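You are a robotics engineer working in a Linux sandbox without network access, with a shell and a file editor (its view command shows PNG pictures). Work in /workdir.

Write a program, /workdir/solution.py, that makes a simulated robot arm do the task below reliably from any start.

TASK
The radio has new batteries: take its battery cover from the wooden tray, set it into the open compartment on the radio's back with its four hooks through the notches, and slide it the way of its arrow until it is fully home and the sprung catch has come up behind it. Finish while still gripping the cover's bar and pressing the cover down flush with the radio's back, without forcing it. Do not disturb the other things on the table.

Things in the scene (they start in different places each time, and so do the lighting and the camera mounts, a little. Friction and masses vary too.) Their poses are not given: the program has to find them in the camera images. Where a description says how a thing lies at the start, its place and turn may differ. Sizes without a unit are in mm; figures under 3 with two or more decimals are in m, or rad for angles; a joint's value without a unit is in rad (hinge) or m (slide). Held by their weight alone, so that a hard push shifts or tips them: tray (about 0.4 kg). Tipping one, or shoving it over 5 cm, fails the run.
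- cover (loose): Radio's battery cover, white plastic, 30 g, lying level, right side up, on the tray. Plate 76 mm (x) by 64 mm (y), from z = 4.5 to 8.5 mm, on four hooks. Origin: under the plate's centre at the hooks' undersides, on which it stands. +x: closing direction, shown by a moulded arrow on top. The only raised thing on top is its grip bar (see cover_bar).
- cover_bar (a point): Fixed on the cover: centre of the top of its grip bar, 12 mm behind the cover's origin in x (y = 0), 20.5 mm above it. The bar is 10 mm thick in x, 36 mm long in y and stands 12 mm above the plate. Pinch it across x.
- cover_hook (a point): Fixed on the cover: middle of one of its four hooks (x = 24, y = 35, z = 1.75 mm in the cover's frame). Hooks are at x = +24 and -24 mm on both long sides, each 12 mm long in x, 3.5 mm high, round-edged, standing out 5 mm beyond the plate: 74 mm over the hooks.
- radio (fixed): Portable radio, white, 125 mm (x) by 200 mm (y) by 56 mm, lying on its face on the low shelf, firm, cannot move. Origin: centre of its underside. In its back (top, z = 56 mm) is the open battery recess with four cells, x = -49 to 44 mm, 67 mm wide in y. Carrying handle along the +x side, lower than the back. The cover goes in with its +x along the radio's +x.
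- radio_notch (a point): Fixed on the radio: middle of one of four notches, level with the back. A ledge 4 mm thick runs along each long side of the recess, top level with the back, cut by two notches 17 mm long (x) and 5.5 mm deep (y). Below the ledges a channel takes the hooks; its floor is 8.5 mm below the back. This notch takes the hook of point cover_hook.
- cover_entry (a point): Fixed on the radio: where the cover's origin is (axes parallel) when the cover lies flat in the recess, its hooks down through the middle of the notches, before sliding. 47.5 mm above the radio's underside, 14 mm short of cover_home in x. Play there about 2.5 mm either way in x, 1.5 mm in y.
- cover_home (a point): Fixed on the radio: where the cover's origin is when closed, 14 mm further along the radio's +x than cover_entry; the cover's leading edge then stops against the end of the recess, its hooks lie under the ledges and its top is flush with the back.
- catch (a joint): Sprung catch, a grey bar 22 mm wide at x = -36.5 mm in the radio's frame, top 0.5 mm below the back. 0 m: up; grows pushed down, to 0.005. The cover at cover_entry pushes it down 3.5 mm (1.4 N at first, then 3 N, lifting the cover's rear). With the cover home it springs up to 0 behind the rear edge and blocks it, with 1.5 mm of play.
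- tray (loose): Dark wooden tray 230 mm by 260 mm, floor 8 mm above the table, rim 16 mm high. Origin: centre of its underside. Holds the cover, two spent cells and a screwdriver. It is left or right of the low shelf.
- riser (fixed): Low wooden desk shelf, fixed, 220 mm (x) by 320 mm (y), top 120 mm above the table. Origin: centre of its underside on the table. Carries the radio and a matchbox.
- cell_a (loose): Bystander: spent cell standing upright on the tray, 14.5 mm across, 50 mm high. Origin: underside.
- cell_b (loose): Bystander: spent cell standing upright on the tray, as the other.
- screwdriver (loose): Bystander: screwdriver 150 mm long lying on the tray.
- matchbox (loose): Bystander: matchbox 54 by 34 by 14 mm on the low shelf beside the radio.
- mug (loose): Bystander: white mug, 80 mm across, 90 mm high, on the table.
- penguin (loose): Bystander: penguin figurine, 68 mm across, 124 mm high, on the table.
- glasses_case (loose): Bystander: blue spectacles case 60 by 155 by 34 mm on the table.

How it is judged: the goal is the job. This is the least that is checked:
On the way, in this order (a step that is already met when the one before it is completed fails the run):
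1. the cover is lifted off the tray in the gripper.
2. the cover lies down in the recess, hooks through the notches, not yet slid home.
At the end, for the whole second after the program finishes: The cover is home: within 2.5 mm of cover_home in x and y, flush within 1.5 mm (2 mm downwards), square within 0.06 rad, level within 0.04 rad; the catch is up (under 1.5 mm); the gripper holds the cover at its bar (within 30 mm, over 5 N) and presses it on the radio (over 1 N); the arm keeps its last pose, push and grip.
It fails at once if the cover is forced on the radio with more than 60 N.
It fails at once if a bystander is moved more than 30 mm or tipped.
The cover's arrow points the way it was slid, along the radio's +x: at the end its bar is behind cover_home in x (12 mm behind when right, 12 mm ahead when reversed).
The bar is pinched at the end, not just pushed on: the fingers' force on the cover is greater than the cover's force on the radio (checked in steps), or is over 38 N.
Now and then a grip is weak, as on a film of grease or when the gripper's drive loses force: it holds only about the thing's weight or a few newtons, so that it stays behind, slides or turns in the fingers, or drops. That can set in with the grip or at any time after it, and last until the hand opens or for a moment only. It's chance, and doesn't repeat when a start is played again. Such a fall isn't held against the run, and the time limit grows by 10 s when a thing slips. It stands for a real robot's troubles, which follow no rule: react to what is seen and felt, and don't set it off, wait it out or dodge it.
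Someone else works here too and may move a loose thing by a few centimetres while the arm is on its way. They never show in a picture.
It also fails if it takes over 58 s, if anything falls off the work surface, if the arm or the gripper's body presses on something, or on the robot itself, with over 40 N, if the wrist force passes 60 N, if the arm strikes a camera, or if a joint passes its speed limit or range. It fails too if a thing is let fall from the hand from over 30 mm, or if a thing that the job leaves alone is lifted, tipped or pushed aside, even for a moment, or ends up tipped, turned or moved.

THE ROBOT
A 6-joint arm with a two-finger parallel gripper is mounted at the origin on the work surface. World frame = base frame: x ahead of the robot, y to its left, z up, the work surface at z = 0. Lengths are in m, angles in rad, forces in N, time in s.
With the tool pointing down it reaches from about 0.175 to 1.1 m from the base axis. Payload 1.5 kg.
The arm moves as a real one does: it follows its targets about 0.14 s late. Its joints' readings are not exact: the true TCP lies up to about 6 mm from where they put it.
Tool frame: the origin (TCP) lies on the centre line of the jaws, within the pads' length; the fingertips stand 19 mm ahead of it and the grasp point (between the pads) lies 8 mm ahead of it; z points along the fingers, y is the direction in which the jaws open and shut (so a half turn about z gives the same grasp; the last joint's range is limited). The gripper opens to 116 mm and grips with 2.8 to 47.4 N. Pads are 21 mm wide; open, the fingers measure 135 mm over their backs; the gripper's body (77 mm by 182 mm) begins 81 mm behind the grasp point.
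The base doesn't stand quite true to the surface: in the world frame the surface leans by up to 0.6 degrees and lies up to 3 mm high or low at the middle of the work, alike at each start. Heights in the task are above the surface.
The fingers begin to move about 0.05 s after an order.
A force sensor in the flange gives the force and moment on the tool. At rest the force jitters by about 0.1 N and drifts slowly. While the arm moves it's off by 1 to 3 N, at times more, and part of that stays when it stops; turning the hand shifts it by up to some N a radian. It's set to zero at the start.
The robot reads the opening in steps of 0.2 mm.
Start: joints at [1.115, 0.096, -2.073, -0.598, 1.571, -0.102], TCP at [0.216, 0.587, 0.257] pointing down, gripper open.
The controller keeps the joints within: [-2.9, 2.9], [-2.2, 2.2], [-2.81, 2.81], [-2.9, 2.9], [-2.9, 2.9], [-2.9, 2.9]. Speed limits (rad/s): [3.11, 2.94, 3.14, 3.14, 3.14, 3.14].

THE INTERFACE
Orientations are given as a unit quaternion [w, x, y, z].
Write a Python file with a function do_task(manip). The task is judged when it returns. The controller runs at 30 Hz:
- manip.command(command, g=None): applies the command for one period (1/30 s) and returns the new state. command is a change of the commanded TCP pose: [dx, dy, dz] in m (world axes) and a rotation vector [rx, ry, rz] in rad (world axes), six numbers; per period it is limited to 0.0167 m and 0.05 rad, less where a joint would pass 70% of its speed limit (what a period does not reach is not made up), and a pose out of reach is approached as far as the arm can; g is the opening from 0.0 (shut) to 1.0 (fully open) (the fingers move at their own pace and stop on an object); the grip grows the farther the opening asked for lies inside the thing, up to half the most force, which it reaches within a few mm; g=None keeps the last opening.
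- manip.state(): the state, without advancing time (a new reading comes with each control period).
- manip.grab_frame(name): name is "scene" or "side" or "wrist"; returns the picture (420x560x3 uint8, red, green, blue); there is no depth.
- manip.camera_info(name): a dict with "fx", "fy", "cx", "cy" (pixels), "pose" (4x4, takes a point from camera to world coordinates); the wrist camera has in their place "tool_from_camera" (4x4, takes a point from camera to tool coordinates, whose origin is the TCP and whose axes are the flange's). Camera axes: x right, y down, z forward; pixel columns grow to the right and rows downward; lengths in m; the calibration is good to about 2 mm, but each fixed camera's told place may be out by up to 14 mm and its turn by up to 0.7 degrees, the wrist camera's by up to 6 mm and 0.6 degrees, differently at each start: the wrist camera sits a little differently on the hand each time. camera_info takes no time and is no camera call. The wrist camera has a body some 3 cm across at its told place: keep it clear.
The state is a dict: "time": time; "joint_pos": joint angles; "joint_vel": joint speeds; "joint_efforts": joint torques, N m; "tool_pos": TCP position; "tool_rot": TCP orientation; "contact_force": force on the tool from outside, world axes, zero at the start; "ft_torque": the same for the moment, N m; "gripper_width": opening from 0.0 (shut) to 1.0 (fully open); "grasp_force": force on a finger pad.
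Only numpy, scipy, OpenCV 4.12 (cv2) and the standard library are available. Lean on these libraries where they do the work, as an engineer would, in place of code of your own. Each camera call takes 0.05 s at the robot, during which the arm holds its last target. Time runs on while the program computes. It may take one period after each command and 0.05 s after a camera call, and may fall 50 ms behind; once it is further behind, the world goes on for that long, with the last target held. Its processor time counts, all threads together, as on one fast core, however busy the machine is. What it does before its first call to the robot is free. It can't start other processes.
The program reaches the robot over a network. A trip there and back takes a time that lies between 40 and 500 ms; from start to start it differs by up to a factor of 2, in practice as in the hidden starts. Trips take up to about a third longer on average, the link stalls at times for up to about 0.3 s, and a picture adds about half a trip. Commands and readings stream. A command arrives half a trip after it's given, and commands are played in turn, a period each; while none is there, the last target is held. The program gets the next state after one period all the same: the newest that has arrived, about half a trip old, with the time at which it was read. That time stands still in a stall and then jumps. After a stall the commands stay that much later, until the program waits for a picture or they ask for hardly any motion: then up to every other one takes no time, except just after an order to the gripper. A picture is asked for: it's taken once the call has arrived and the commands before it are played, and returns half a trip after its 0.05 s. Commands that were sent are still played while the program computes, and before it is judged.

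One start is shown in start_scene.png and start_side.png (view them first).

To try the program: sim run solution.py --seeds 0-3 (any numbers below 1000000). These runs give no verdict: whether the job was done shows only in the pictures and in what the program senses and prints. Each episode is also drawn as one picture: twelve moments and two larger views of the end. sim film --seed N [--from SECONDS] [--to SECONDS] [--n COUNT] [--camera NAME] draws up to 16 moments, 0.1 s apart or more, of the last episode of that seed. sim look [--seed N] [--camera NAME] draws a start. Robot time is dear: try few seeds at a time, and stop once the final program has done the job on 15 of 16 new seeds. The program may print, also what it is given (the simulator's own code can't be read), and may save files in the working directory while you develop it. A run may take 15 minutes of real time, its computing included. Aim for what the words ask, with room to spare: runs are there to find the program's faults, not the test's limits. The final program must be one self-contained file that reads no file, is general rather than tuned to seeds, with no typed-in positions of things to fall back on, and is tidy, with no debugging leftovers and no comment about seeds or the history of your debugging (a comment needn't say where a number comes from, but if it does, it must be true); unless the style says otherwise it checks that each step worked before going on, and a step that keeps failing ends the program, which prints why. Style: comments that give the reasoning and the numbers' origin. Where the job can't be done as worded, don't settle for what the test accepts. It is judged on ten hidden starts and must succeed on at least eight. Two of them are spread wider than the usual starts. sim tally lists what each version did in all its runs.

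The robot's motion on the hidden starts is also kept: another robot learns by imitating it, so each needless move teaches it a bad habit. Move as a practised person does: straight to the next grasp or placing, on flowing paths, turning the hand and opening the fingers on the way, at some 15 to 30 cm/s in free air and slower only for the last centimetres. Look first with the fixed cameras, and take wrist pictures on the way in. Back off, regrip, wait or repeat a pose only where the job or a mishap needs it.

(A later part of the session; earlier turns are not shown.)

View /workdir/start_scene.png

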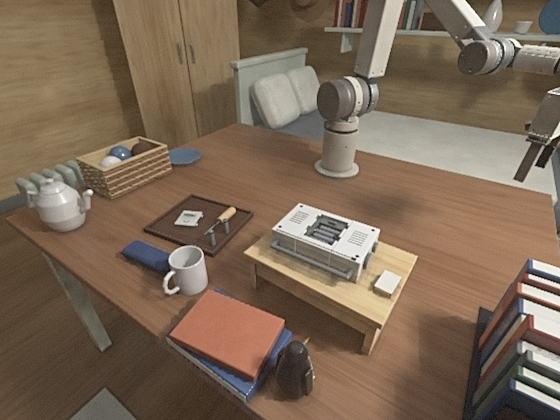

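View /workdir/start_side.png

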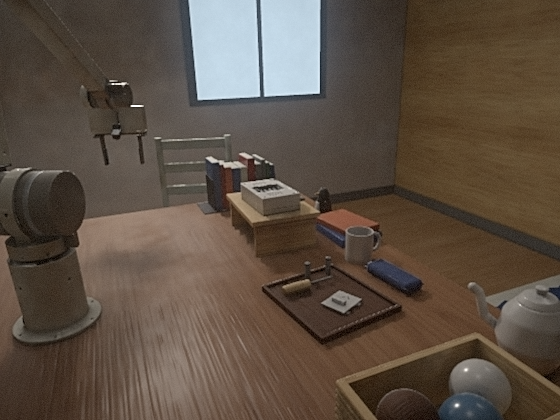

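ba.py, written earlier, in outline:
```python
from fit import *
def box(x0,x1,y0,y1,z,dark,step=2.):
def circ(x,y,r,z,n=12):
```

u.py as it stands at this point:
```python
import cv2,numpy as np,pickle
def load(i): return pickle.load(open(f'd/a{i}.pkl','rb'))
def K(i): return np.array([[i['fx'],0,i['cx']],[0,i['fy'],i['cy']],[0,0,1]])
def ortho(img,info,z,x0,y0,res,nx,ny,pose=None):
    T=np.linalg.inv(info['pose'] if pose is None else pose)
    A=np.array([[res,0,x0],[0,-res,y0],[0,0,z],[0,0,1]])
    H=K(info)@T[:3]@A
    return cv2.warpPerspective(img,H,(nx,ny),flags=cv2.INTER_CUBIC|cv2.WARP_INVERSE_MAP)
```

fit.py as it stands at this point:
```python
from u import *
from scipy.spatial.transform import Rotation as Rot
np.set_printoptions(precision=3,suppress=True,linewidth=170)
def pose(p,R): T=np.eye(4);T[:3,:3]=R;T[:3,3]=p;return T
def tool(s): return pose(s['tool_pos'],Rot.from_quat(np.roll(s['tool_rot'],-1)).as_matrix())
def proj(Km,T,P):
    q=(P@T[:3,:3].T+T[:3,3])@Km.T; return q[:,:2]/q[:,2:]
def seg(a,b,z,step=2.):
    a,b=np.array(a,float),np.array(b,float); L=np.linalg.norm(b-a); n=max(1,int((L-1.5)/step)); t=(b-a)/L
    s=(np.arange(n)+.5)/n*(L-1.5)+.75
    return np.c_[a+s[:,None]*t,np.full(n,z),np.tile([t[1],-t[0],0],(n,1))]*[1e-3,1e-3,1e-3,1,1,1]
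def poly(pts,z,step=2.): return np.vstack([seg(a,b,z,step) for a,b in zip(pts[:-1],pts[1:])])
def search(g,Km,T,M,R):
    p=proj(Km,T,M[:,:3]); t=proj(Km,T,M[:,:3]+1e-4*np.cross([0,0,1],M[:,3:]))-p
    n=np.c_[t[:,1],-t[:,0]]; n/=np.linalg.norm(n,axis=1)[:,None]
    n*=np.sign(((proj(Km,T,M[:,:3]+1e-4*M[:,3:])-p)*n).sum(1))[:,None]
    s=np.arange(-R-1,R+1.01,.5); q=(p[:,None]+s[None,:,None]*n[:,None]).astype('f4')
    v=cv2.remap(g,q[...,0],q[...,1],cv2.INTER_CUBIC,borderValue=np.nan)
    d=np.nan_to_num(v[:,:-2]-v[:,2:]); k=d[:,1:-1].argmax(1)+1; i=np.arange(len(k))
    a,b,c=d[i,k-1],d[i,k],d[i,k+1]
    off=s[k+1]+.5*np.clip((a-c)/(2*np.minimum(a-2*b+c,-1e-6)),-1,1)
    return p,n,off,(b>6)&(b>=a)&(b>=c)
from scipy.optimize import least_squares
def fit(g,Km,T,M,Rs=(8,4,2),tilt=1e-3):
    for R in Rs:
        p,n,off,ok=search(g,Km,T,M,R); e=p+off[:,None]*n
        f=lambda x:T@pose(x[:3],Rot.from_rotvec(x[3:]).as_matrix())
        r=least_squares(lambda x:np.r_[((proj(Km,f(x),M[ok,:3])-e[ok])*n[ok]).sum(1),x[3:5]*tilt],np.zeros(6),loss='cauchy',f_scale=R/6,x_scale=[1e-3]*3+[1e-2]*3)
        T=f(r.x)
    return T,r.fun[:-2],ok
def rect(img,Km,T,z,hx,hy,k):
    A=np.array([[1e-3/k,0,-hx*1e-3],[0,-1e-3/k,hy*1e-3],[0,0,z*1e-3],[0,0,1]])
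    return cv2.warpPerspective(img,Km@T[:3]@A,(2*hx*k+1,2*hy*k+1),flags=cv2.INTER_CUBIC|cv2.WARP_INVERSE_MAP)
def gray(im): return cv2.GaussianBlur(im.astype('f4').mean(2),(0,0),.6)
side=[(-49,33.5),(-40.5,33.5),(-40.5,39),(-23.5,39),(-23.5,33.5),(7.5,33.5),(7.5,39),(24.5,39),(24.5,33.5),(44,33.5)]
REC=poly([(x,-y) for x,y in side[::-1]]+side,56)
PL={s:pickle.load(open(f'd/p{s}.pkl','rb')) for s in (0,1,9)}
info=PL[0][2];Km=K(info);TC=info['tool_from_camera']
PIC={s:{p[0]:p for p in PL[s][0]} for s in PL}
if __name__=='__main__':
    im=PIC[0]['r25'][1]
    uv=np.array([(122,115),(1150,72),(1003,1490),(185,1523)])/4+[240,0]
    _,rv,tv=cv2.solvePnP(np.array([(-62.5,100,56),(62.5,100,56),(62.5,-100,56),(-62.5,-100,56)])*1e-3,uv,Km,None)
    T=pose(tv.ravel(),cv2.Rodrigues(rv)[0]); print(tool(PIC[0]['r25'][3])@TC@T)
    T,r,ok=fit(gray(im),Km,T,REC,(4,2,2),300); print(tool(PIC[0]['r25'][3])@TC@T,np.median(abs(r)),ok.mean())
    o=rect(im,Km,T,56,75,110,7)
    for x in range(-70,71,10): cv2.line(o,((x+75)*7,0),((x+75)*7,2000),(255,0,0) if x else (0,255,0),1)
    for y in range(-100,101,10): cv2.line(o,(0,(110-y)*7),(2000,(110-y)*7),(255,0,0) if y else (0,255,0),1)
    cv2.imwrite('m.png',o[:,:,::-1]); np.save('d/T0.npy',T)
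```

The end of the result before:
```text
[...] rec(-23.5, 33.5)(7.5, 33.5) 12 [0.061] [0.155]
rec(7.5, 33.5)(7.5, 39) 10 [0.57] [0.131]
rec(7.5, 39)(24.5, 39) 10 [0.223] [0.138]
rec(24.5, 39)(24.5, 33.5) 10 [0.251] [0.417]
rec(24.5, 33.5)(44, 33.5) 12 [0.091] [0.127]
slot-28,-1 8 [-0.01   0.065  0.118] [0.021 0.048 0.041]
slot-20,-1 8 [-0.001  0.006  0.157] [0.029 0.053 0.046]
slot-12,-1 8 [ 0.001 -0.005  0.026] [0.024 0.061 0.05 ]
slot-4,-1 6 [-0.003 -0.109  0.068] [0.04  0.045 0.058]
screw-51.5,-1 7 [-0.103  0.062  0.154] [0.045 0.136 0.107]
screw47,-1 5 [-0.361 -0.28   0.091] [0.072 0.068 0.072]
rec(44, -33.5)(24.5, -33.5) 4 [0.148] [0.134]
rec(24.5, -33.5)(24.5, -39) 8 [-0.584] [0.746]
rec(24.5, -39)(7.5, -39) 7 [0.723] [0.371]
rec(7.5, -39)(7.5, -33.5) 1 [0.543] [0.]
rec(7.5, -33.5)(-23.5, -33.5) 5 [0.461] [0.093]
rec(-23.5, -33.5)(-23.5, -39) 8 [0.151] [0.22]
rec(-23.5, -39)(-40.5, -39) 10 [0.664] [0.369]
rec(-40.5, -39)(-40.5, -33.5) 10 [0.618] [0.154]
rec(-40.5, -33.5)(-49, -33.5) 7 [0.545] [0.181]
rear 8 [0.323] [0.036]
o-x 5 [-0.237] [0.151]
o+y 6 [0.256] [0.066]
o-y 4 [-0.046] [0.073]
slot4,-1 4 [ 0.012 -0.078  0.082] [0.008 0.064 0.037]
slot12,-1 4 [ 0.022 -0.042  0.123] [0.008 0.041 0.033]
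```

```bash
cd /workdir; cat > fing.py <<'E'
from ba import *
def line3(a,b,n,k):
    a,b=np.array(a,float),np.array(b,float); s=(np.arange(k)+.5)/k
    return a+s[:,None]*(b-a), np.tile((b-a)/np.linalg.norm(b-a),(k,1))
out=[]
for s in PIC:
    im=PIC[s]['start'][1]; big=cv2.resize(im,None,fx=5,fy=5,interpolation=cv2.INTER_CUBIC); big=(255*(big/255.)**.6).astype('u1')
    out.append(np.hstack([big[1250:2100,550:1100],big[1250:2100,2250:2800]]))
cv2.imwrite('m.png',np.hstack(out[:2])[:,:,::-1])
COVM=box(-38,38,-32,32,8.5,0,2)
oo=[]
for s in PIC:
    p=PIC[s]['c26']; Tc=tool(p[3])@TC; g=p[1].min(2)
    n,l,st,c=cv2.connectedComponentsWithStats((g>150).astype('u1')); k=1+np.argmin(abs(st[1:,4]-6000)); d=Tc[:3,:3]@np.linalg.inv(Km)@[*c[k],1]
    W=pose(Tc[:3,3]+d*(.02-Tc[2,3])/d[2]-[0,0,.0085],Rot.from_euler('z',np.arctan2(Tc[1,0],Tc[0,0])).as_matrix())
    for tag in ('c26','c15a','c15','c08'):
        p=PIC[s][tag]; Tc=tool(p[3])@TC
        T,r,ok=fit(gray(p[1]),Km,np.linalg.inv(Tc)@W,COVM,(8,6,4),300)
        T,r,ok=fit(gray(p[1]),Km,T,COVM,(2,2),1); W=Tc@T
        print(s,tag,W[:3,3]*1e3,np.degrees(Rot.from_matrix(W[:3,:3]).as_rotvec()),np.median(abs(r)).round(3),ok.mean().round(2),p[3]['tool_pos']*1e3)
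        if tag=='c15':
            o=rect(p[1],Km,T,8.5,45,45,7)
            for x in range(-40,41,10): cv2.line(o,((x+45)*7,0),((x+45)*7,2000),(255,0,0) if x else (0,255,0),1);cv2.line(o,(0,(45-x)*7),(2000,(45-x)*7),(255,0,0) if x else (0,255,0),1)
            oo.append(o)
cv2.imwrite('m2.png',np.hstack(oo)[:,:,::-1])
E
python3 fing.py
```

View /workdir/m.png

View /workdir/m2.png

```text
0 c26 [ 449.3   -169.423   20.968] [  0.312   0.528 -21.609] 0.103 0.93 [ 428.702 -166.931  260.631]
0 c15a [ 449.012 -169.003    9.858] [ -0.02    0.335 -21.606] 0.09 0.99 [ 430.646 -168.697  153.355]
0 c15 [ 450.034 -169.523   16.858] [ -0.051   0.4   -21.622] 0.1 0.96 [ 429.03  -167.79   150.992]
0 c08 [ 450.967 -169.889   15.053] [ -0.28    0.431 -21.619] 0.068 0.92 [ 428.758 -167.63    80.977]
1 c26 [576.216  86.14   18.146] [-2.08  -0.302 12.349] 0.082 1.0 [568.077 137.259 258.676]
1 c15a [574.736  86.475   9.467] [-2.104 -0.156 12.214] 0.06 0.84 [569.287 138.085 150.718]
1 c15 [575.701  86.731  16.484] [-2.253  1.025 11.855] 0.128 0.82 [568.348 137.959 148.914]
1 c08 [574.56   87.172  15.614] [-2.187  0.589 11.811] 0.118 0.51 [567.959 137.911  78.6  ]
9 c26 [500.144 179.682  20.141] [ 0.651  0.082 -3.081] 0.058 0.93 [474.764 204.407 259.717]
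9 c15a [497.833 178.305   8.685] [ 0.343  0.4   -3.222] 0.114 0.87 [476.239 205.515 151.187]
9 c15 [499.423 178.749  17.015] [ 0.383  0.131 -3.135] 0.06 0.85 [474.991 205.167 149.933]
9 c08 [499.446 178.34   15.788] [ 0.405  0.159 -3.136] 0.104 0.88 [474.709 204.986  79.755]
```

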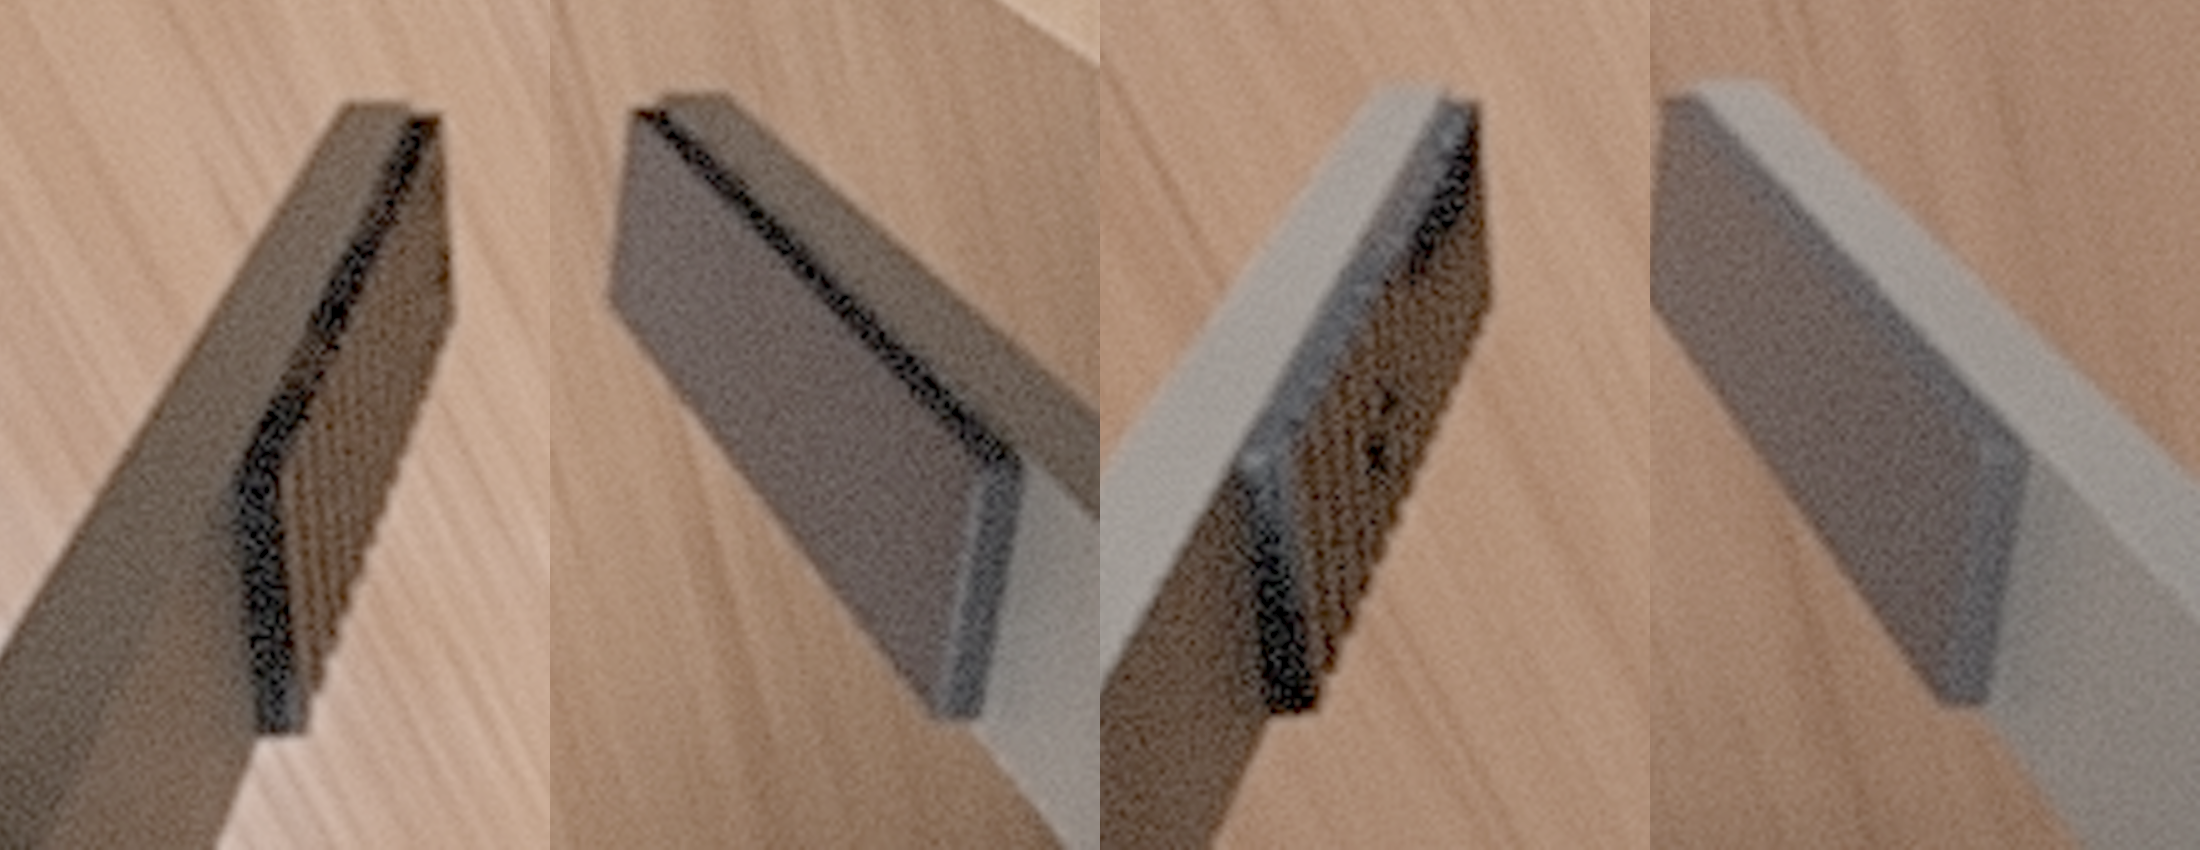

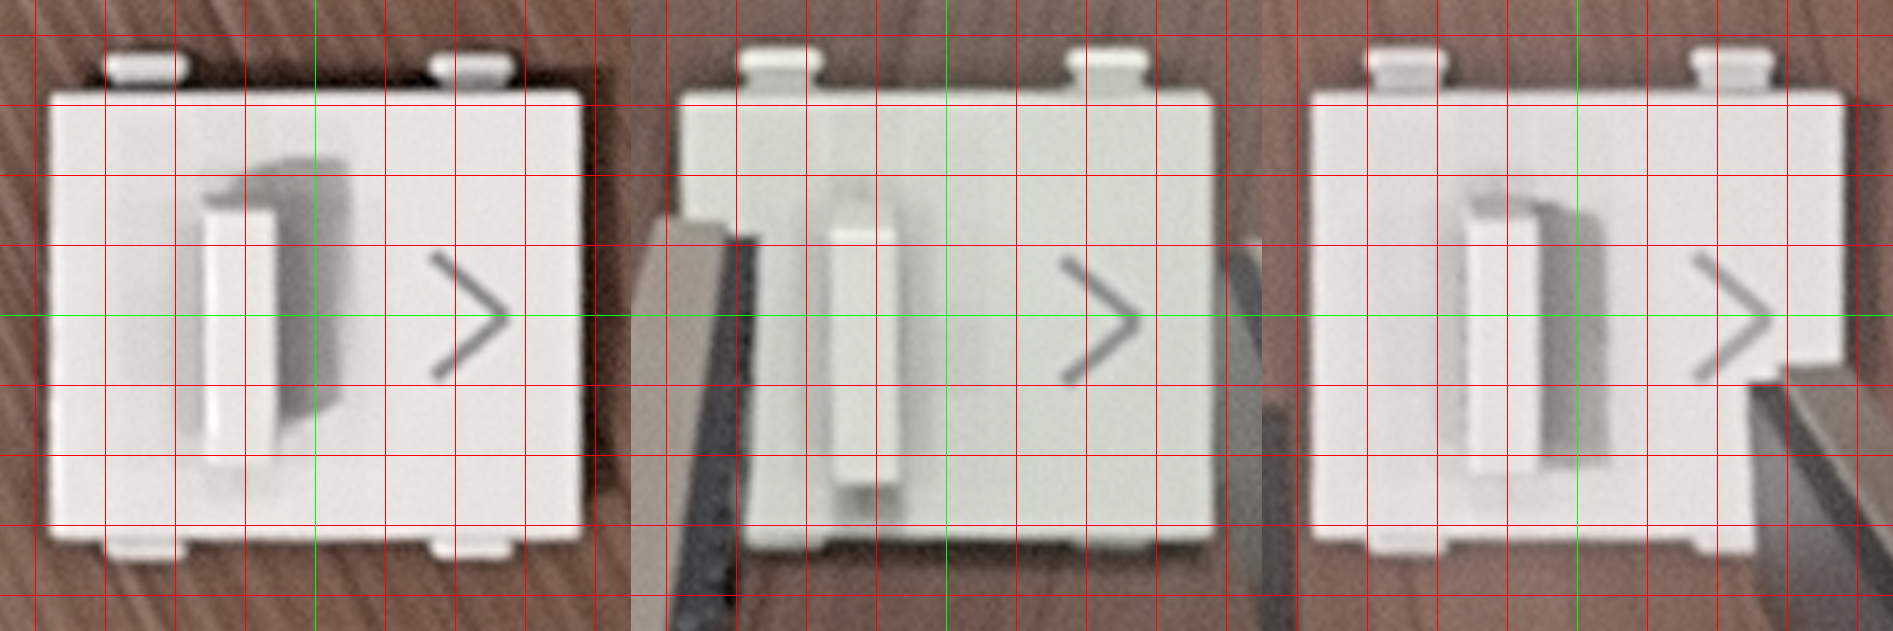

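```bash
cd /workdir; cat > part1.py <<'E'
"""Fit the radio's battery cover: pick it off the tray, seat it, slide it home.

The fixed cameras place the cover and the radio to a few centimetres. The hooks have
only 1.5 mm of play, less than the errors of the arm and of the camera mounts, so all
fine work is relative: the wrist camera fits edge models of the finger pads, the cover
and the radio, and the errors they have in common cancel. Contact is made by force.

Lengths are in m, except in the shape models, which are written in mm.
"""
import cv2
import numpy as np
from scipy.optimize import least_squares
from scipy.spatial.transform import Rotation

MM = 1e-3

# Sizes from the task description.
TRAY_FLOOR = 0.008
SHELF_TOP = 0.120
RADIO_BACK = 0.056               # above the radio's origin
PLATE_TOP = 0.0085               # above the cover's origin
BAR_X = -0.012                   # in the cover's frame
BAR_THICKNESS = 0.010
HOME_X = 0.006                   # end of the recess (44 mm) less half the plate (38 mm)
ENTRY_X = HOME_X - 0.014
SEAT_Z = 0.0475                  # the seated cover's origin above the radio's
FINGERTIP = 0.019                # ahead of the TCP
FULL_OPENING = 0.116


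class Failure(Exception):
    """The job cannot go on."""


# ---------------------------------------------------------------- geometry

def pose(position=(0, 0, 0), rotvec=(0, 0, 0)):
    T = np.eye(4)
    T[:3, :3] = Rotation.from_rotvec(rotvec).as_matrix()
    T[:3, 3] = position
    return T


def inv(T):
    return np.linalg.inv(T)


def heading(T):
    """Direction of a frame's x axis about the vertical."""
    return np.arctan2(T[1, 0], T[0, 0])


def lean(T):
    """Angle of a frame's z axis from the vertical."""
    return np.arccos(np.clip(T[2, 2], -1, 1))


def levelled(T):
    return pose(T[:3, 3], (0, 0, heading(T)))


def wrap(angle):
    return (angle + np.pi) % (2 * np.pi) - np.pi


HALF_TURN = pose(rotvec=(0, 0, np.pi))


# ---------------------------------------------------------------- shape models
# An edge model has a row per sample: its position and the edge's direction. Going
# along an edge as the camera sees it, the darker side is on the right.

def edge(a, b, step=2.0):
    a, b = np.array(a, float), np.array(b, float)
    length = np.linalg.norm(b - a)
    direction = (b - a) / length
    count = max(1, int((length - 1.5) / step))
    along = 0.75 + (np.arange(count) + 0.5) / count * (length - 1.5)  # corners are blurred
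    return np.c_[(a + along[:, None] * direction) * MM, np.tile(direction, (count, 1))]


def chain(corners, z, step=2.0):
    return np.vstack([edge((*a, z), (*b, z), step) for a, b in zip(corners, corners[1:])])


def rectangle(x0, x1, y0, y1):
    """Closed and clockwise: as an edge model it is dark inside."""
    return [(x0, y0), (x0, y1), (x1, y1), (x1, y0), (x0, y0)]


# Slots, screws and arrow were measured in rectified wrist pictures.
SLOTS = [rectangle(x - 1.4, x + 1.4, y - 15, y + 15) for x in range(-28, 13, 8) for y in (-70, 70)]
SCREWS = [[(x + 3.8 * np.cos(a), y - 3.8 * np.sin(a)) for a in np.linspace(0, 2 * np.pi, 11)]
          for x in (-51.5, 46.7) for y in (-88, 88)]
ARROW = [(17.4, 9.4), (28.2, 0), (17.4, -9.4), (16.3, -8.1), (25.6, 0), (16.3, 8.1), (17.4, 9.4)]
LEDGE = [(-49, 33.5), (-40.5, 33.5), (-40.5, 39), (-23.5, 39), (-23.5, 33.5),
         (7.5, 33.5), (7.5, 39), (24.5, 39), (24.5, 33.5), (44, 33.5)]

RADIO_MARKS = np.vstack([chain(shape, 56, 2.5) for shape in SLOTS + SCREWS])
ARROW_EDGES = chain(ARROW, 8.5, 1.2)
COVER_CORNERS = np.array([(x, y, z) for x in (-38, 38) for y in (-37, 37) for z in (0, 8.5)]) * MM


def radio_edges(eye):
    """The marks on the back, and the ledge that hides its own wall from the eye."""
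    ledge = LEDGE if eye[1] > 0 else [(x, -y) for x, y in reversed(LEDGE)]
    return np.vstack([RADIO_MARKS, chain(ledge, 56)])


def plate_edges(eye):
    """The plate's outline; a side that faces the eye ends at its lower edge."""
    def z(facing):
        return 4.5 if facing else 8.5
    rows = []
    for s in (1, -1):
        end, side = z(s * eye[0] > 0.038), z(s * eye[1] > 0.032)
        rows.append(edge((38 * s, -32 * s, end), (38 * s, 32 * s, end), 1.5))
        for a, b in ((38, 31), (17, -17), (-31, -38)):      # between the hooks
            rows.append(edge((a * s, 32 * s, side), (b * s, 32 * s, side), 1.5))
    return np.vstack(rows)


def cover_edges(eye):
    return np.vstack([plate_edges(eye), ARROW_EDGES])


PAD_END = 19.0


def pad_edges(opening):
    """Where the inner faces of the two pads end against the background (tool frame)."""
    y = opening / MM / 2
    left = [(10.5, -y - 2.5, PAD_END), (10.5, -y, PAD_END), (-10.5, -y, PAD_END), (-10.5, -y, -15)]
    right = [(a, -b, c) for a, b, c in reversed(left)]
    return np.vstack([edge(a, b, 0.7) for side in (left, right) for a, b in zip(side, side[1:])])


def finger_corners(opening, side):
    """A hull round one finger, from its tip to the gripper's body (tool frame)."""
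    y = opening / MM / 2
    return np.array([(x * half, side * (y + out), z) for z, half, thick in ((20, 12, 9), (-75, 15, 19))
                     for x in (-1, 1) for out in (0, thick)]) * MM


def templates(layers, half_size, pixel, yaws):
    """Top views at each yaw of polygons painted in turn, as (zero-mean kernel, support)."""
    fine = 4                                        # supersampling, for smooth outlines
    n = 2 * int(np.hypot(*half_size) / pixel) + 3
    hx, hy = half_size

    def paint(shapes, yaw):
        c, s = np.cos(yaw), np.sin(yaw)
        canvas = np.zeros((n * fine, n * fine), np.float32)
        for corners, value in shapes:
            uv = np.array(corners) @ [[c, -s], [-s, -c]] * fine / pixel + (n * fine - 1) / 2
            cv2.fillPoly(canvas, [np.round(uv).astype(np.int32)], value)
        return cv2.resize(canvas, (n, n), interpolation=cv2.INTER_AREA)

    bank = []
    for yaw in yaws:
        picture, support = paint(layers, yaw), paint([(rectangle(-hx, hx, -hy, hy), 1)], yaw)
        kernel = (picture - np.average(picture, weights=support)) * support
        bank.append((kernel / np.linalg.norm(kernel), support))
    return bank


# ---------------------------------------------------------------- pictures

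class View:
    """A picture with its camera's pose and a mask of what the hand does not hide."""

    def __init__(self, image, info, world_from_camera):
        self.image = image.astype(np.float32)
        self.K = np.array([[info["fx"], 0, info["cx"]], [0, info["fy"], info["cy"]], [0, 0, 1]])
        self.camera = world_from_camera
        self.grey = cv2.GaussianBlur(self.image.mean(axis=2), (0, 0), 0.6)
        self.white = self.image.min(axis=2)         # wood is dark in its weakest channel
        self.clear = np.ones(image.shape[:2], np.uint8)

    def project(self, T, points):
        P = self.K @ (inv(self.camera) @ T)[:3]
        q = points @ P[:, :3].T + P[:, 3]
        return q[:, :2] / q[:, 2:]

    def hide(self, T, points):
        hull = cv2.convexHull(np.round(self.project(T, points)).astype(np.int32))
        cv2.fillConvexPoly(self.clear, hull, 0)
        cv2.polylines(self.clear, [hull], True, 0, 4)

    def top_view(self, channel, centre, half, pixel):
        """The channel resampled on the level plane through centre; x right, y up."""
        nx, ny = (int(h / pixel) for h in half)
        world_from_pixel = np.array([[pixel, 0, centre[0] - nx * pixel], [0, -pixel, centre[1] + ny * pixel],
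                                     [0, 0, centre[2]], [0, 0, 1]])
        H = self.K @ inv(self.camera)[:3] @ world_from_pixel
        top = cv2.warpPerspective(channel, H, (2 * nx + 1, 2 * ny + 1), borderMode=cv2.BORDER_REPLICATE,
                                  flags=cv2.INTER_LINEAR | cv2.WARP_INVERSE_MAP)
        return top, world_from_pixel

    def normals(self, T, edges):
        """Pixels of an edge model's samples, and unit vectors to their dark sides."""
        pixels = self.project(T, edges[:, :3])
        along = self.project(T, edges[:, :3] + 1e-4 * edges[:, 3:]) - pixels
        normals = np.c_[-along[:, 1], along[:, 0]]
        return pixels, normals / np.linalg.norm(normals, axis=1, keepdims=True)

    def find_edges(self, T, edges, reach):
        """For each sample, the steepest fall in brightness within reach pixels of it."""
        pixels, normals = self.normals(T, edges)
        steps = np.arange(-reach - 1, reach + 1.1, 0.5)
        u, v = (pixels[:, None] + steps[:, None] * normals[:, None]).astype(np.float32).transpose(2, 0, 1)
        profile = cv2.remap(self.grey, u, v, cv2.INTER_CUBIC, borderMode=cv2.BORDER_REPLICATE)
        visible = cv2.remap(self.clear, u, v, cv2.INTER_NEAREST).all(axis=1)
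        fall = profile[:, :-2] - profile[:, 2:]
        k = fall[:, 1:-1].argmax(axis=1) + 1
        before, peak, after = (fall[np.arange(len(k)), k + d] for d in (-1, 0, 1))
        vertex = (before - after) / (2 * np.minimum(before - 2 * peak + after, -1e-6))
        offset = steps[k + 1] + 0.5 * np.clip(vertex, -1, 1)
        found = visible & (peak > 5) & (peak >= before) & (peak >= after)   # pixel noise is 1-2 levels
        return pixels + offset[:, None] * normals, normals, offset, found, visible

    def eye(self, T):
        return (inv(T) @ self.camera)[:3, 3]

    def fit(self, T, model, reaches, free):
        """Moves pose T until the model's edges lie on the picture's.

        free lists which of x, y, z and the turns about them may change. A robust loss
        ignores shadows and glints, and a faint pull holds what the edges leave open.
        """
        for reach in reaches:
            edges = model(self.eye(T))
            targets, normals, _, found, _ = self.find_edges(T, edges, reach)
            if found.sum() < 12:
                break
            points, targets, normals = edges[found, :3], targets[found], normals[found]

            def moved(x):                           # x in mm and in units of 0.01 rad
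                step = np.zeros(6)
                step[list(free)] = x
                return T @ pose(step[:3] * MM, step[3:] * 0.01)

            def misfit(x):
                return np.r_[((self.project(moved(x), points) - targets) * normals).sum(axis=1), 0.05 * x]

            T = moved(least_squares(misfit, np.zeros(len(free)), loss="cauchy", f_scale=reach / 5,
                                    max_nfev=12, ftol=1e-4).x)
        return T

    def agreement(self, T, edges):
        """Share of the visible samples that have an edge within a pixel."""
        _, _, offset, found, visible = self.find_edges(T, edges, 2)
        return (found & (abs(offset) < 1)).sum() / max(visible.sum(), 0.3 * len(edges))


LEVEL = (0, 1, 2, 5)
ANY = (0, 1, 2, 3, 4, 5)


def best_matches(top, world_from_pixel, bank, yaws, count, noise=10.0):
    """The count best separate places of a template bank, as (correlation, pose).

    noise is added to the picture's contrast, so that faint patterns score low.
    """
    scores = []
    for kernel, support in bank:
        area = support.sum()
        spread = cv2.filter2D(top * top, -1, support) - cv2.filter2D(top, -1, support) ** 2 / area
        scores.append(cv2.filter2D(top, -1, kernel) / np.sqrt(np.maximum(spread, 0) + area * noise ** 2))
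    scores = np.array(scores)
    best, matches = scores.max(axis=0), []
    for _ in range(count):
        _, score, _, (u, v) = cv2.minMaxLoc(best)
        yaw = yaws[scores[:, v, u].argmax()]
        matches.append((score, pose((world_from_pixel @ (u, v, 1))[:3], (0, 0, yaw))))
        cv2.circle(best, (u, v), int(0.04 / world_from_pixel[0, 0]), -1, -1)
    return matches


# Outlines look the same after a half turn; the wrist camera settles the direction.
AXES = np.radians(np.arange(-90, 90, 10))
COARSE, FINE = 0.004, 0.0015                        # pixel sizes of the top views
RADIO_BANK = templates([(rectangle(-62.5, 62.5, -100, 100), 1), (rectangle(-46.5, 46.5, -35, 35), 0)],
                       (75, 112), COARSE / MM, AXES)
COVER_BANK = templates([(rectangle(-38, 38, -33, 33), 1)], (62, 56), COARSE / MM, AXES)
TURNS = np.radians(np.arange(0, 360, 3))
MARK_BANK = templates([(shape, 1) for shape in SLOTS + SCREWS], (60, 98), FINE / MM, TURNS)


def locate_roughly(views, bank, height, accept=lambda view, T: True):
    """Best match over the table in front of the arm, as (score, pose of the top face).

    A match that the other camera confirms wins over a lone one, but one camera is
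    enough: the shelf or a bystander may block the other.
    """
    found = []
    for view in views:
        top, grid = view.top_view(view.white, (0.55, 0, height), (0.40, 0.62), COARSE)
        found.append([m for m in best_matches(top, grid, bank, AXES, 5) if accept(view, m[1])])
    options = [m for matches in found for m in matches]
    for score_a, A in found[0]:
        for score_b, B in found[1]:
            if np.linalg.norm(A[:3, 3] - B[:3, 3]) < 0.07:      # each may be some 3 cm out
                T = (A if score_a > score_b else B).copy()
                T[:3, 3] = (A[:3, 3] + B[:3, 3]) / 2
                options.append((max(score_a, score_b) + 0.2 * min(score_a, score_b), T))
    return sorted(options, key=lambda m: -m[0])


def on_dark_ground(view, T):
    """Tells the cover on its dark tray from the matchbox on the light shelf, or from glare."""
    top, _ = view.top_view(view.image[..., 0], T[:3, 3], (0.07, 0.07), 0.005)
    return np.median(top) < 0.72 * np.percentile(top[9:20, 9:20], 70)


def calibrate_mount(view, tool, opening):
    """Corrects the wrist camera's told mount so that it sees the pads where they are."""
    edges = pad_edges(opening)
    pixels, normals = view.normals(tool, edges)
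    view.grey = cv2.GaussianBlur(view.image[..., 0], (0, 0), 0.6)       # wood is brightest in red
    # 6 mm and 0.6 degrees shift the pads by up to 20 pixels: find that shift first.
    shifts = np.mgrid[-22:23, -22:23].reshape(2, -1).T
    sides = [cv2.remap(view.grey, *(pixels + d * normals + shifts[:, None]).astype(np.float32).transpose(2, 0, 1),
                       cv2.INTER_LINEAR, borderMode=cv2.BORDER_REPLICATE) for d in (-4, 4)]
    shift = shifts[(sides[0] - sides[1]).sum(axis=1).argmax()]
    depth = (inv(view.camera) @ tool @ (0, 0, FINGERTIP, 1))[2]
    seen = pose(view.camera[:3, :2] @ shift * depth / view.K[0, 0]) @ tool
    seen = view.fit(seen, lambda eye: edges, (7, 4, 2), LEVEL)
    if view.agreement(seen, edges) < 0.5:
        raise Failure("the wrist camera does not show the finger pads")
    return inv(seen) @ view.camera


def cover_agreement(view, T):
    return view.agreement(T, plate_edges(view.eye(T))), view.agreement(T, ARROW_EDGES)


def find_cover(view, centre, reach):
    """The cover's pose within reach of centre (a guess at its origin), or None."""
    top, grid = view.top_view(view.white, centre + (0, 0, PLATE_TOP), (reach + 0.06,) * 2, COARSE)
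    for _, T in best_matches(top, grid, COVER_BANK, AXES, 3):
        T = view.fit(T @ pose((0, 0, -PLATE_TOP)), plate_edges, (12, 6, 3), LEVEL)
        T = max((T, T @ HALF_TURN), key=lambda T: view.agreement(T, ARROW_EDGES))
        T = view.fit(T, cover_edges, (2, 2), ANY)
        if min(cover_agreement(view, T)) > 0.5:
            return T
    return None


def find_radio(view, guess, reach, yaws):
    """The radio's pose within reach of guess and at about one of yaws, or None."""
    # Small dark marks on a light ground, relative to that ground.
    ground = cv2.morphologyEx(view.white, cv2.MORPH_CLOSE, np.ones((23, 23), np.uint8))
    marks = (ground - view.white) * view.clear
    marks = cv2.GaussianBlur(marks, (0, 0), 1.0)
    top, grid = view.top_view(marks, guess[:3, 3] + (0, 0, RADIO_BACK), (reach + 0.11,) * 2, FINE)
    picks = np.round(np.asarray(yaws) / TURNS[1]).astype(int) % len(TURNS)
    (_, T), = best_matches(top, grid, [MARK_BANK[i] for i in picks], TURNS[picks], 1)
    T = view.fit(T @ pose((0, 0, -RADIO_BACK)), radio_edges, (5, 4, 3), LEVEL)
    T = view.fit(T, radio_edges, (2, 2), ANY)
    return T if view.agreement(T, RADIO_MARKS) > 0.7 else None
E
cat > t1.py <<'E'
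import pickle,time,sys
from part1 import *
import part1
np.set_printoptions(precision=2,suppress=True,linewidth=170)
def tool(s):
    T=pose(s['tool_pos']);T[:3,:3]=Rotation.from_quat(np.roll(s['tool_rot'],-1)).as_matrix();return T
def sh(T): return 'None' if T is None else f"{T[:3,3]*1e3} {np.degrees(Rotation.from_matrix(T[:3,:3]).as_rotvec())}"
def draw(v,T,E):
    im=cv2.resize((v.image*(.7+.3*v.clear[...,None])).astype('u1'),None,fx=2,fy=2,interpolation=cv2.INTER_CUBIC)
    for T,E in zip(T,E):
        if T is None: continue
        _,_,o,f,vis=v.find_edges(T,E,2)
        for p,g,w in zip(v.project(T,E[:,:3]),f&(abs(o)<1),vis): cv2.circle(im,tuple(int(x) for x in p*2+.5),1,(0,255,0) if g else (255,0,0) if w else (0,0,255),-1)
    return im[:,:,::-1]
if __name__=='__main__':
  for i in range(16):
    d=pickle.load(open(f'd/a{i}.pkl','rb'));t=time.process_time()
    V=[View(d[c],d[c+'_info'],d[c+'_info']['pose']) for c in('scene','side')]
    r=locate_roughly(V,RADIO_BANK,.176);c=locate_roughly(V,COVER_BANK,.0165,on_dark_ground)
    dist=lambda L:[(round(float(s),2),T[:2,3]) for s,T in L if s==L[0][0] or np.linalg.norm(T[:2,3]-L[0][1][:2,3])>.07][:2]
    print(i,dist(r),dist(c),round(time.process_time()-t,2))
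  ims=[]
  for s in (0,1,9):
    pics,log,info=pickle.load(open(f'd/p{s}.pkl','rb'));P={p[0]:p for p in pics};TC=info['tool_from_camera']
    t=tool(P['start'][3]);v=View(P['start'][1],info,t@TC);C=calibrate_mount(v,t,.1159)
    print(s,'mount',sh(C@inv(TC)),v.agreement(t@TC@inv(C),pad_edges(.1159)))
    print('   any',sh(inv(v.fit(t@TC@inv(C),lambda e:pad_edges(.1159),(2,2),ANY))@t))
    ims.append(draw(v,[t@TC@inv(C)],[pad_edges(.1159)]))
    for tag in ('c26','c15','c08','r30','r25','r215'):
        t=tool(P[tag][3]);v=View(P[tag][1],info,t@C);t0=time.process_time()
        for sd in(1,-1):v.hide(t,finger_corners(.0405,sd))
        if tag[0]=='c':
            T=find_cover(v,np.r_[t[:2,3],.008],.1);print(tag,sh(T),T is not None and np.array(cover_agreement(v,T)),round(time.process_time()-t0,2))
            if tag=='c08' and T is not None: ims.append(draw(v,[T],[cover_edges(v.eye(T))]))
        else:
            y=np.arctan2(t[1,1],t[0,1])+np.radians(np.arange(-12,13,3))
            T=find_radio(v,pose(np.r_[t[:2,3],.12]),.06,np.r_[y,y+np.pi]);print(tag,sh(T),T is not None and v.agreement(T,RADIO_MARKS),round(time.process_time()-t0,2))
  cv2.imwrite('m.png',np.vstack([np.hstack(ims[:2]),np.hstack(ims[-2:])]))
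E
python3 t1.py
```

View /workdir/m.png

```text
0 [(0.97, array([0.45, 0.27])), (0.61, array([0.54, 0.62]))] [(1.1, array([ 0.44, -0.18])), (0.75, array([ 0.68, -0.56]))] 0.59
1 [(0.92, array([ 0.57, -0.31])), (0.47, array([ 0.95, -0.39]))] [(1.06, array([0.58, 0.08])), (0.73, array([ 0.7 , -0.56]))] 0.57
2 [(1.01, array([0.45, 0.24])), (0.52, array([ 0.95, -0.37]))] [(1.09, array([ 0.48, -0.33])), (0.81, array([0.43, 0.34]))] 0.57
3 [(1.03, array([ 0.41, -0.32])), (0.55, array([ 0.95, -0.39]))] [(1.04, array([0.42, 0.23])), (0.75, array([ 0.7 , -0.54]))] 0.57
4 [(0.97, array([0.62, 0.2 ])), (0.54, array([0.55, 0.62]))] [(1.1, array([ 0.65, -0.2 ])), (0.75, array([ 0.69, -0.56]))] 0.57
5 [(0.92, array([ 0.4 , -0.36])), (0.61, array([ 0.95, -0.42]))] [(1.05, array([0.41, 0.3 ])), (0.75, array([ 0.71, -0.54]))] 0.58
6 [(0.98, array([0.41, 0.24])), (0.51, array([ 0.95, -0.41]))] [(1.07, array([ 0.47, -0.17])), (0.66, array([0.33, 0.38]))] 0.58
7 [(1.04, array([ 0.46, -0.19])), (0.64, array([ 0.49, -0.06]))] [(0.89, array([0.56, 0.2 ])), (0.75, array([ 0.71, -0.53]))] 0.58
8 [(0.97, array([0.51, 0.2 ])), (0.56, array([ 0.95, -0.41]))] [(1.11, array([ 0.54, -0.32])), (0.75, array([ 0.69, -0.56]))] 0.59
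9 [(0.91, array([ 0.46, -0.29])), (0.54, array([0.54, 0.62]))] [(1.04, array([0.48, 0.18])), (0.74, array([ 0.69, -0.55]))] 0.59
10 [(0.91, array([0.49, 0.27])), (0.51, array([ 0.95, -0.38]))] [(1.11, array([ 0.52, -0.23])), (0.75, array([ 0.7 , -0.53]))] 0.58
11 [(0.98, array([0.38, 0.28])), (0.54, array([ 0.95, -0.36]))] [(1.11, array([ 0.39, -0.31])), (0.73, array([ 0.71, -0.53]))] 0.58
12 [(0.93, array([ 0.61, -0.29])), (0.59, array([ 0.95, -0.38]))] [(1.06, array([0.59, 0.19])), (0.75, array([ 0.7 , -0.54]))] 0.59
13 [(0.96, array([ 0.45, -0.21])), (0.57, array([ 0.49, -0.08]))] [(0.91, array([0.56, 0.21])), (0.74, array([ 0.7 , -0.55]))] 0.58
14 [(0.96, array([ 0.61, -0.24])), (0.62, array([ 0.95, -0.37]))] [(1.05, array([0.59, 0.22])), (0.75, array([ 0.71, -0.54]))] 0.58
15 [(1.03, array([0.6 , 0.28])), (0.58, array([ 0.95, -0.36]))] [(1.11, array([ 0.57, -0.28])), (0.73, array([ 0.7 , -0.54]))] 0.58
0 mount [ 2.77 -0.97  5.07] [-0.   -0.    0.68] 0.972972972972973
   any [ 2.63 -1.25  5.28] [-0.5   0.17  0.31]
c26 [ 449.31 -167.01   15.27] [  1.3    0.11 -22.2 ] [1. 1.] 0.05
c15 [ 450.04 -167.17   11.38] [  1.24   0.2  -22.13] [1. 1.] 0.05
c08 [ 450.99 -167.95    9.02] [  0.8   -0.54 -21.91] [1.   0.75] 0.05
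r30 [464.52 422.8  115.21] [ -6.44   5.33 175.84] 0.8841463414634146 0.19
r25 [462.64 422.19 114.51] [ -4.42   5.95 175.91] 0.8780487804878049 0.18
r215 [466.04 286.13 122.29] [ 0.42  0.72 -3.35] 0.9919354838709677 0.18
1 mount [1.86 4.61 4.47] [-0.   -0.    0.41] 0.9797297297297297
   any [1.84 4.52 4.48] [-0.16  0.15  0.28]
c26 [580.18  88.44  13.46] [ 0.64 -0.27 11.99] [1. 1.] 0.05
c15 [580.4   88.41  10.76] [ 0.51 -1.15 12.49] [1. 1.] 0.05
c08 None False 0.07
r30 [ 565.2  -316.96  121.87] [-0.48  0.48  6.16] 1.0 0.17
r25 [ 564.81 -316.39  121.46] [-0.48  0.46  6.15] 1.0 0.17
r215 [ 532.72 -179.3   120.46] [  -2.82   -2.81 -174.07] 0.8481012658227848 0.18
9 mount [-0.88 -2.17  5.01] [-0.    0.    0.04] 0.972972972972973
   any [-0.86 -2.13  4.98] [ 0.07 -0.29  0.11]
c26 [498.15 178.35  14.28] [ 2.6  -0.39 -2.91] [1. 1.] 0.05
c15 [497.51 177.04  10.83] [ 2.38 -0.08 -2.84] [1.   0.82] 0.05
c08 None False 0.06
r30 [ 446.66 -438.96  117.99] [ -1.98  -3.55 175.3 ] 1.0 0.18
r25 [ 467.76 -442.02  119.78] [ 0.46 -0.12 -4.88] 0.9152542372881356 0.18
r215 None False 0.18
```

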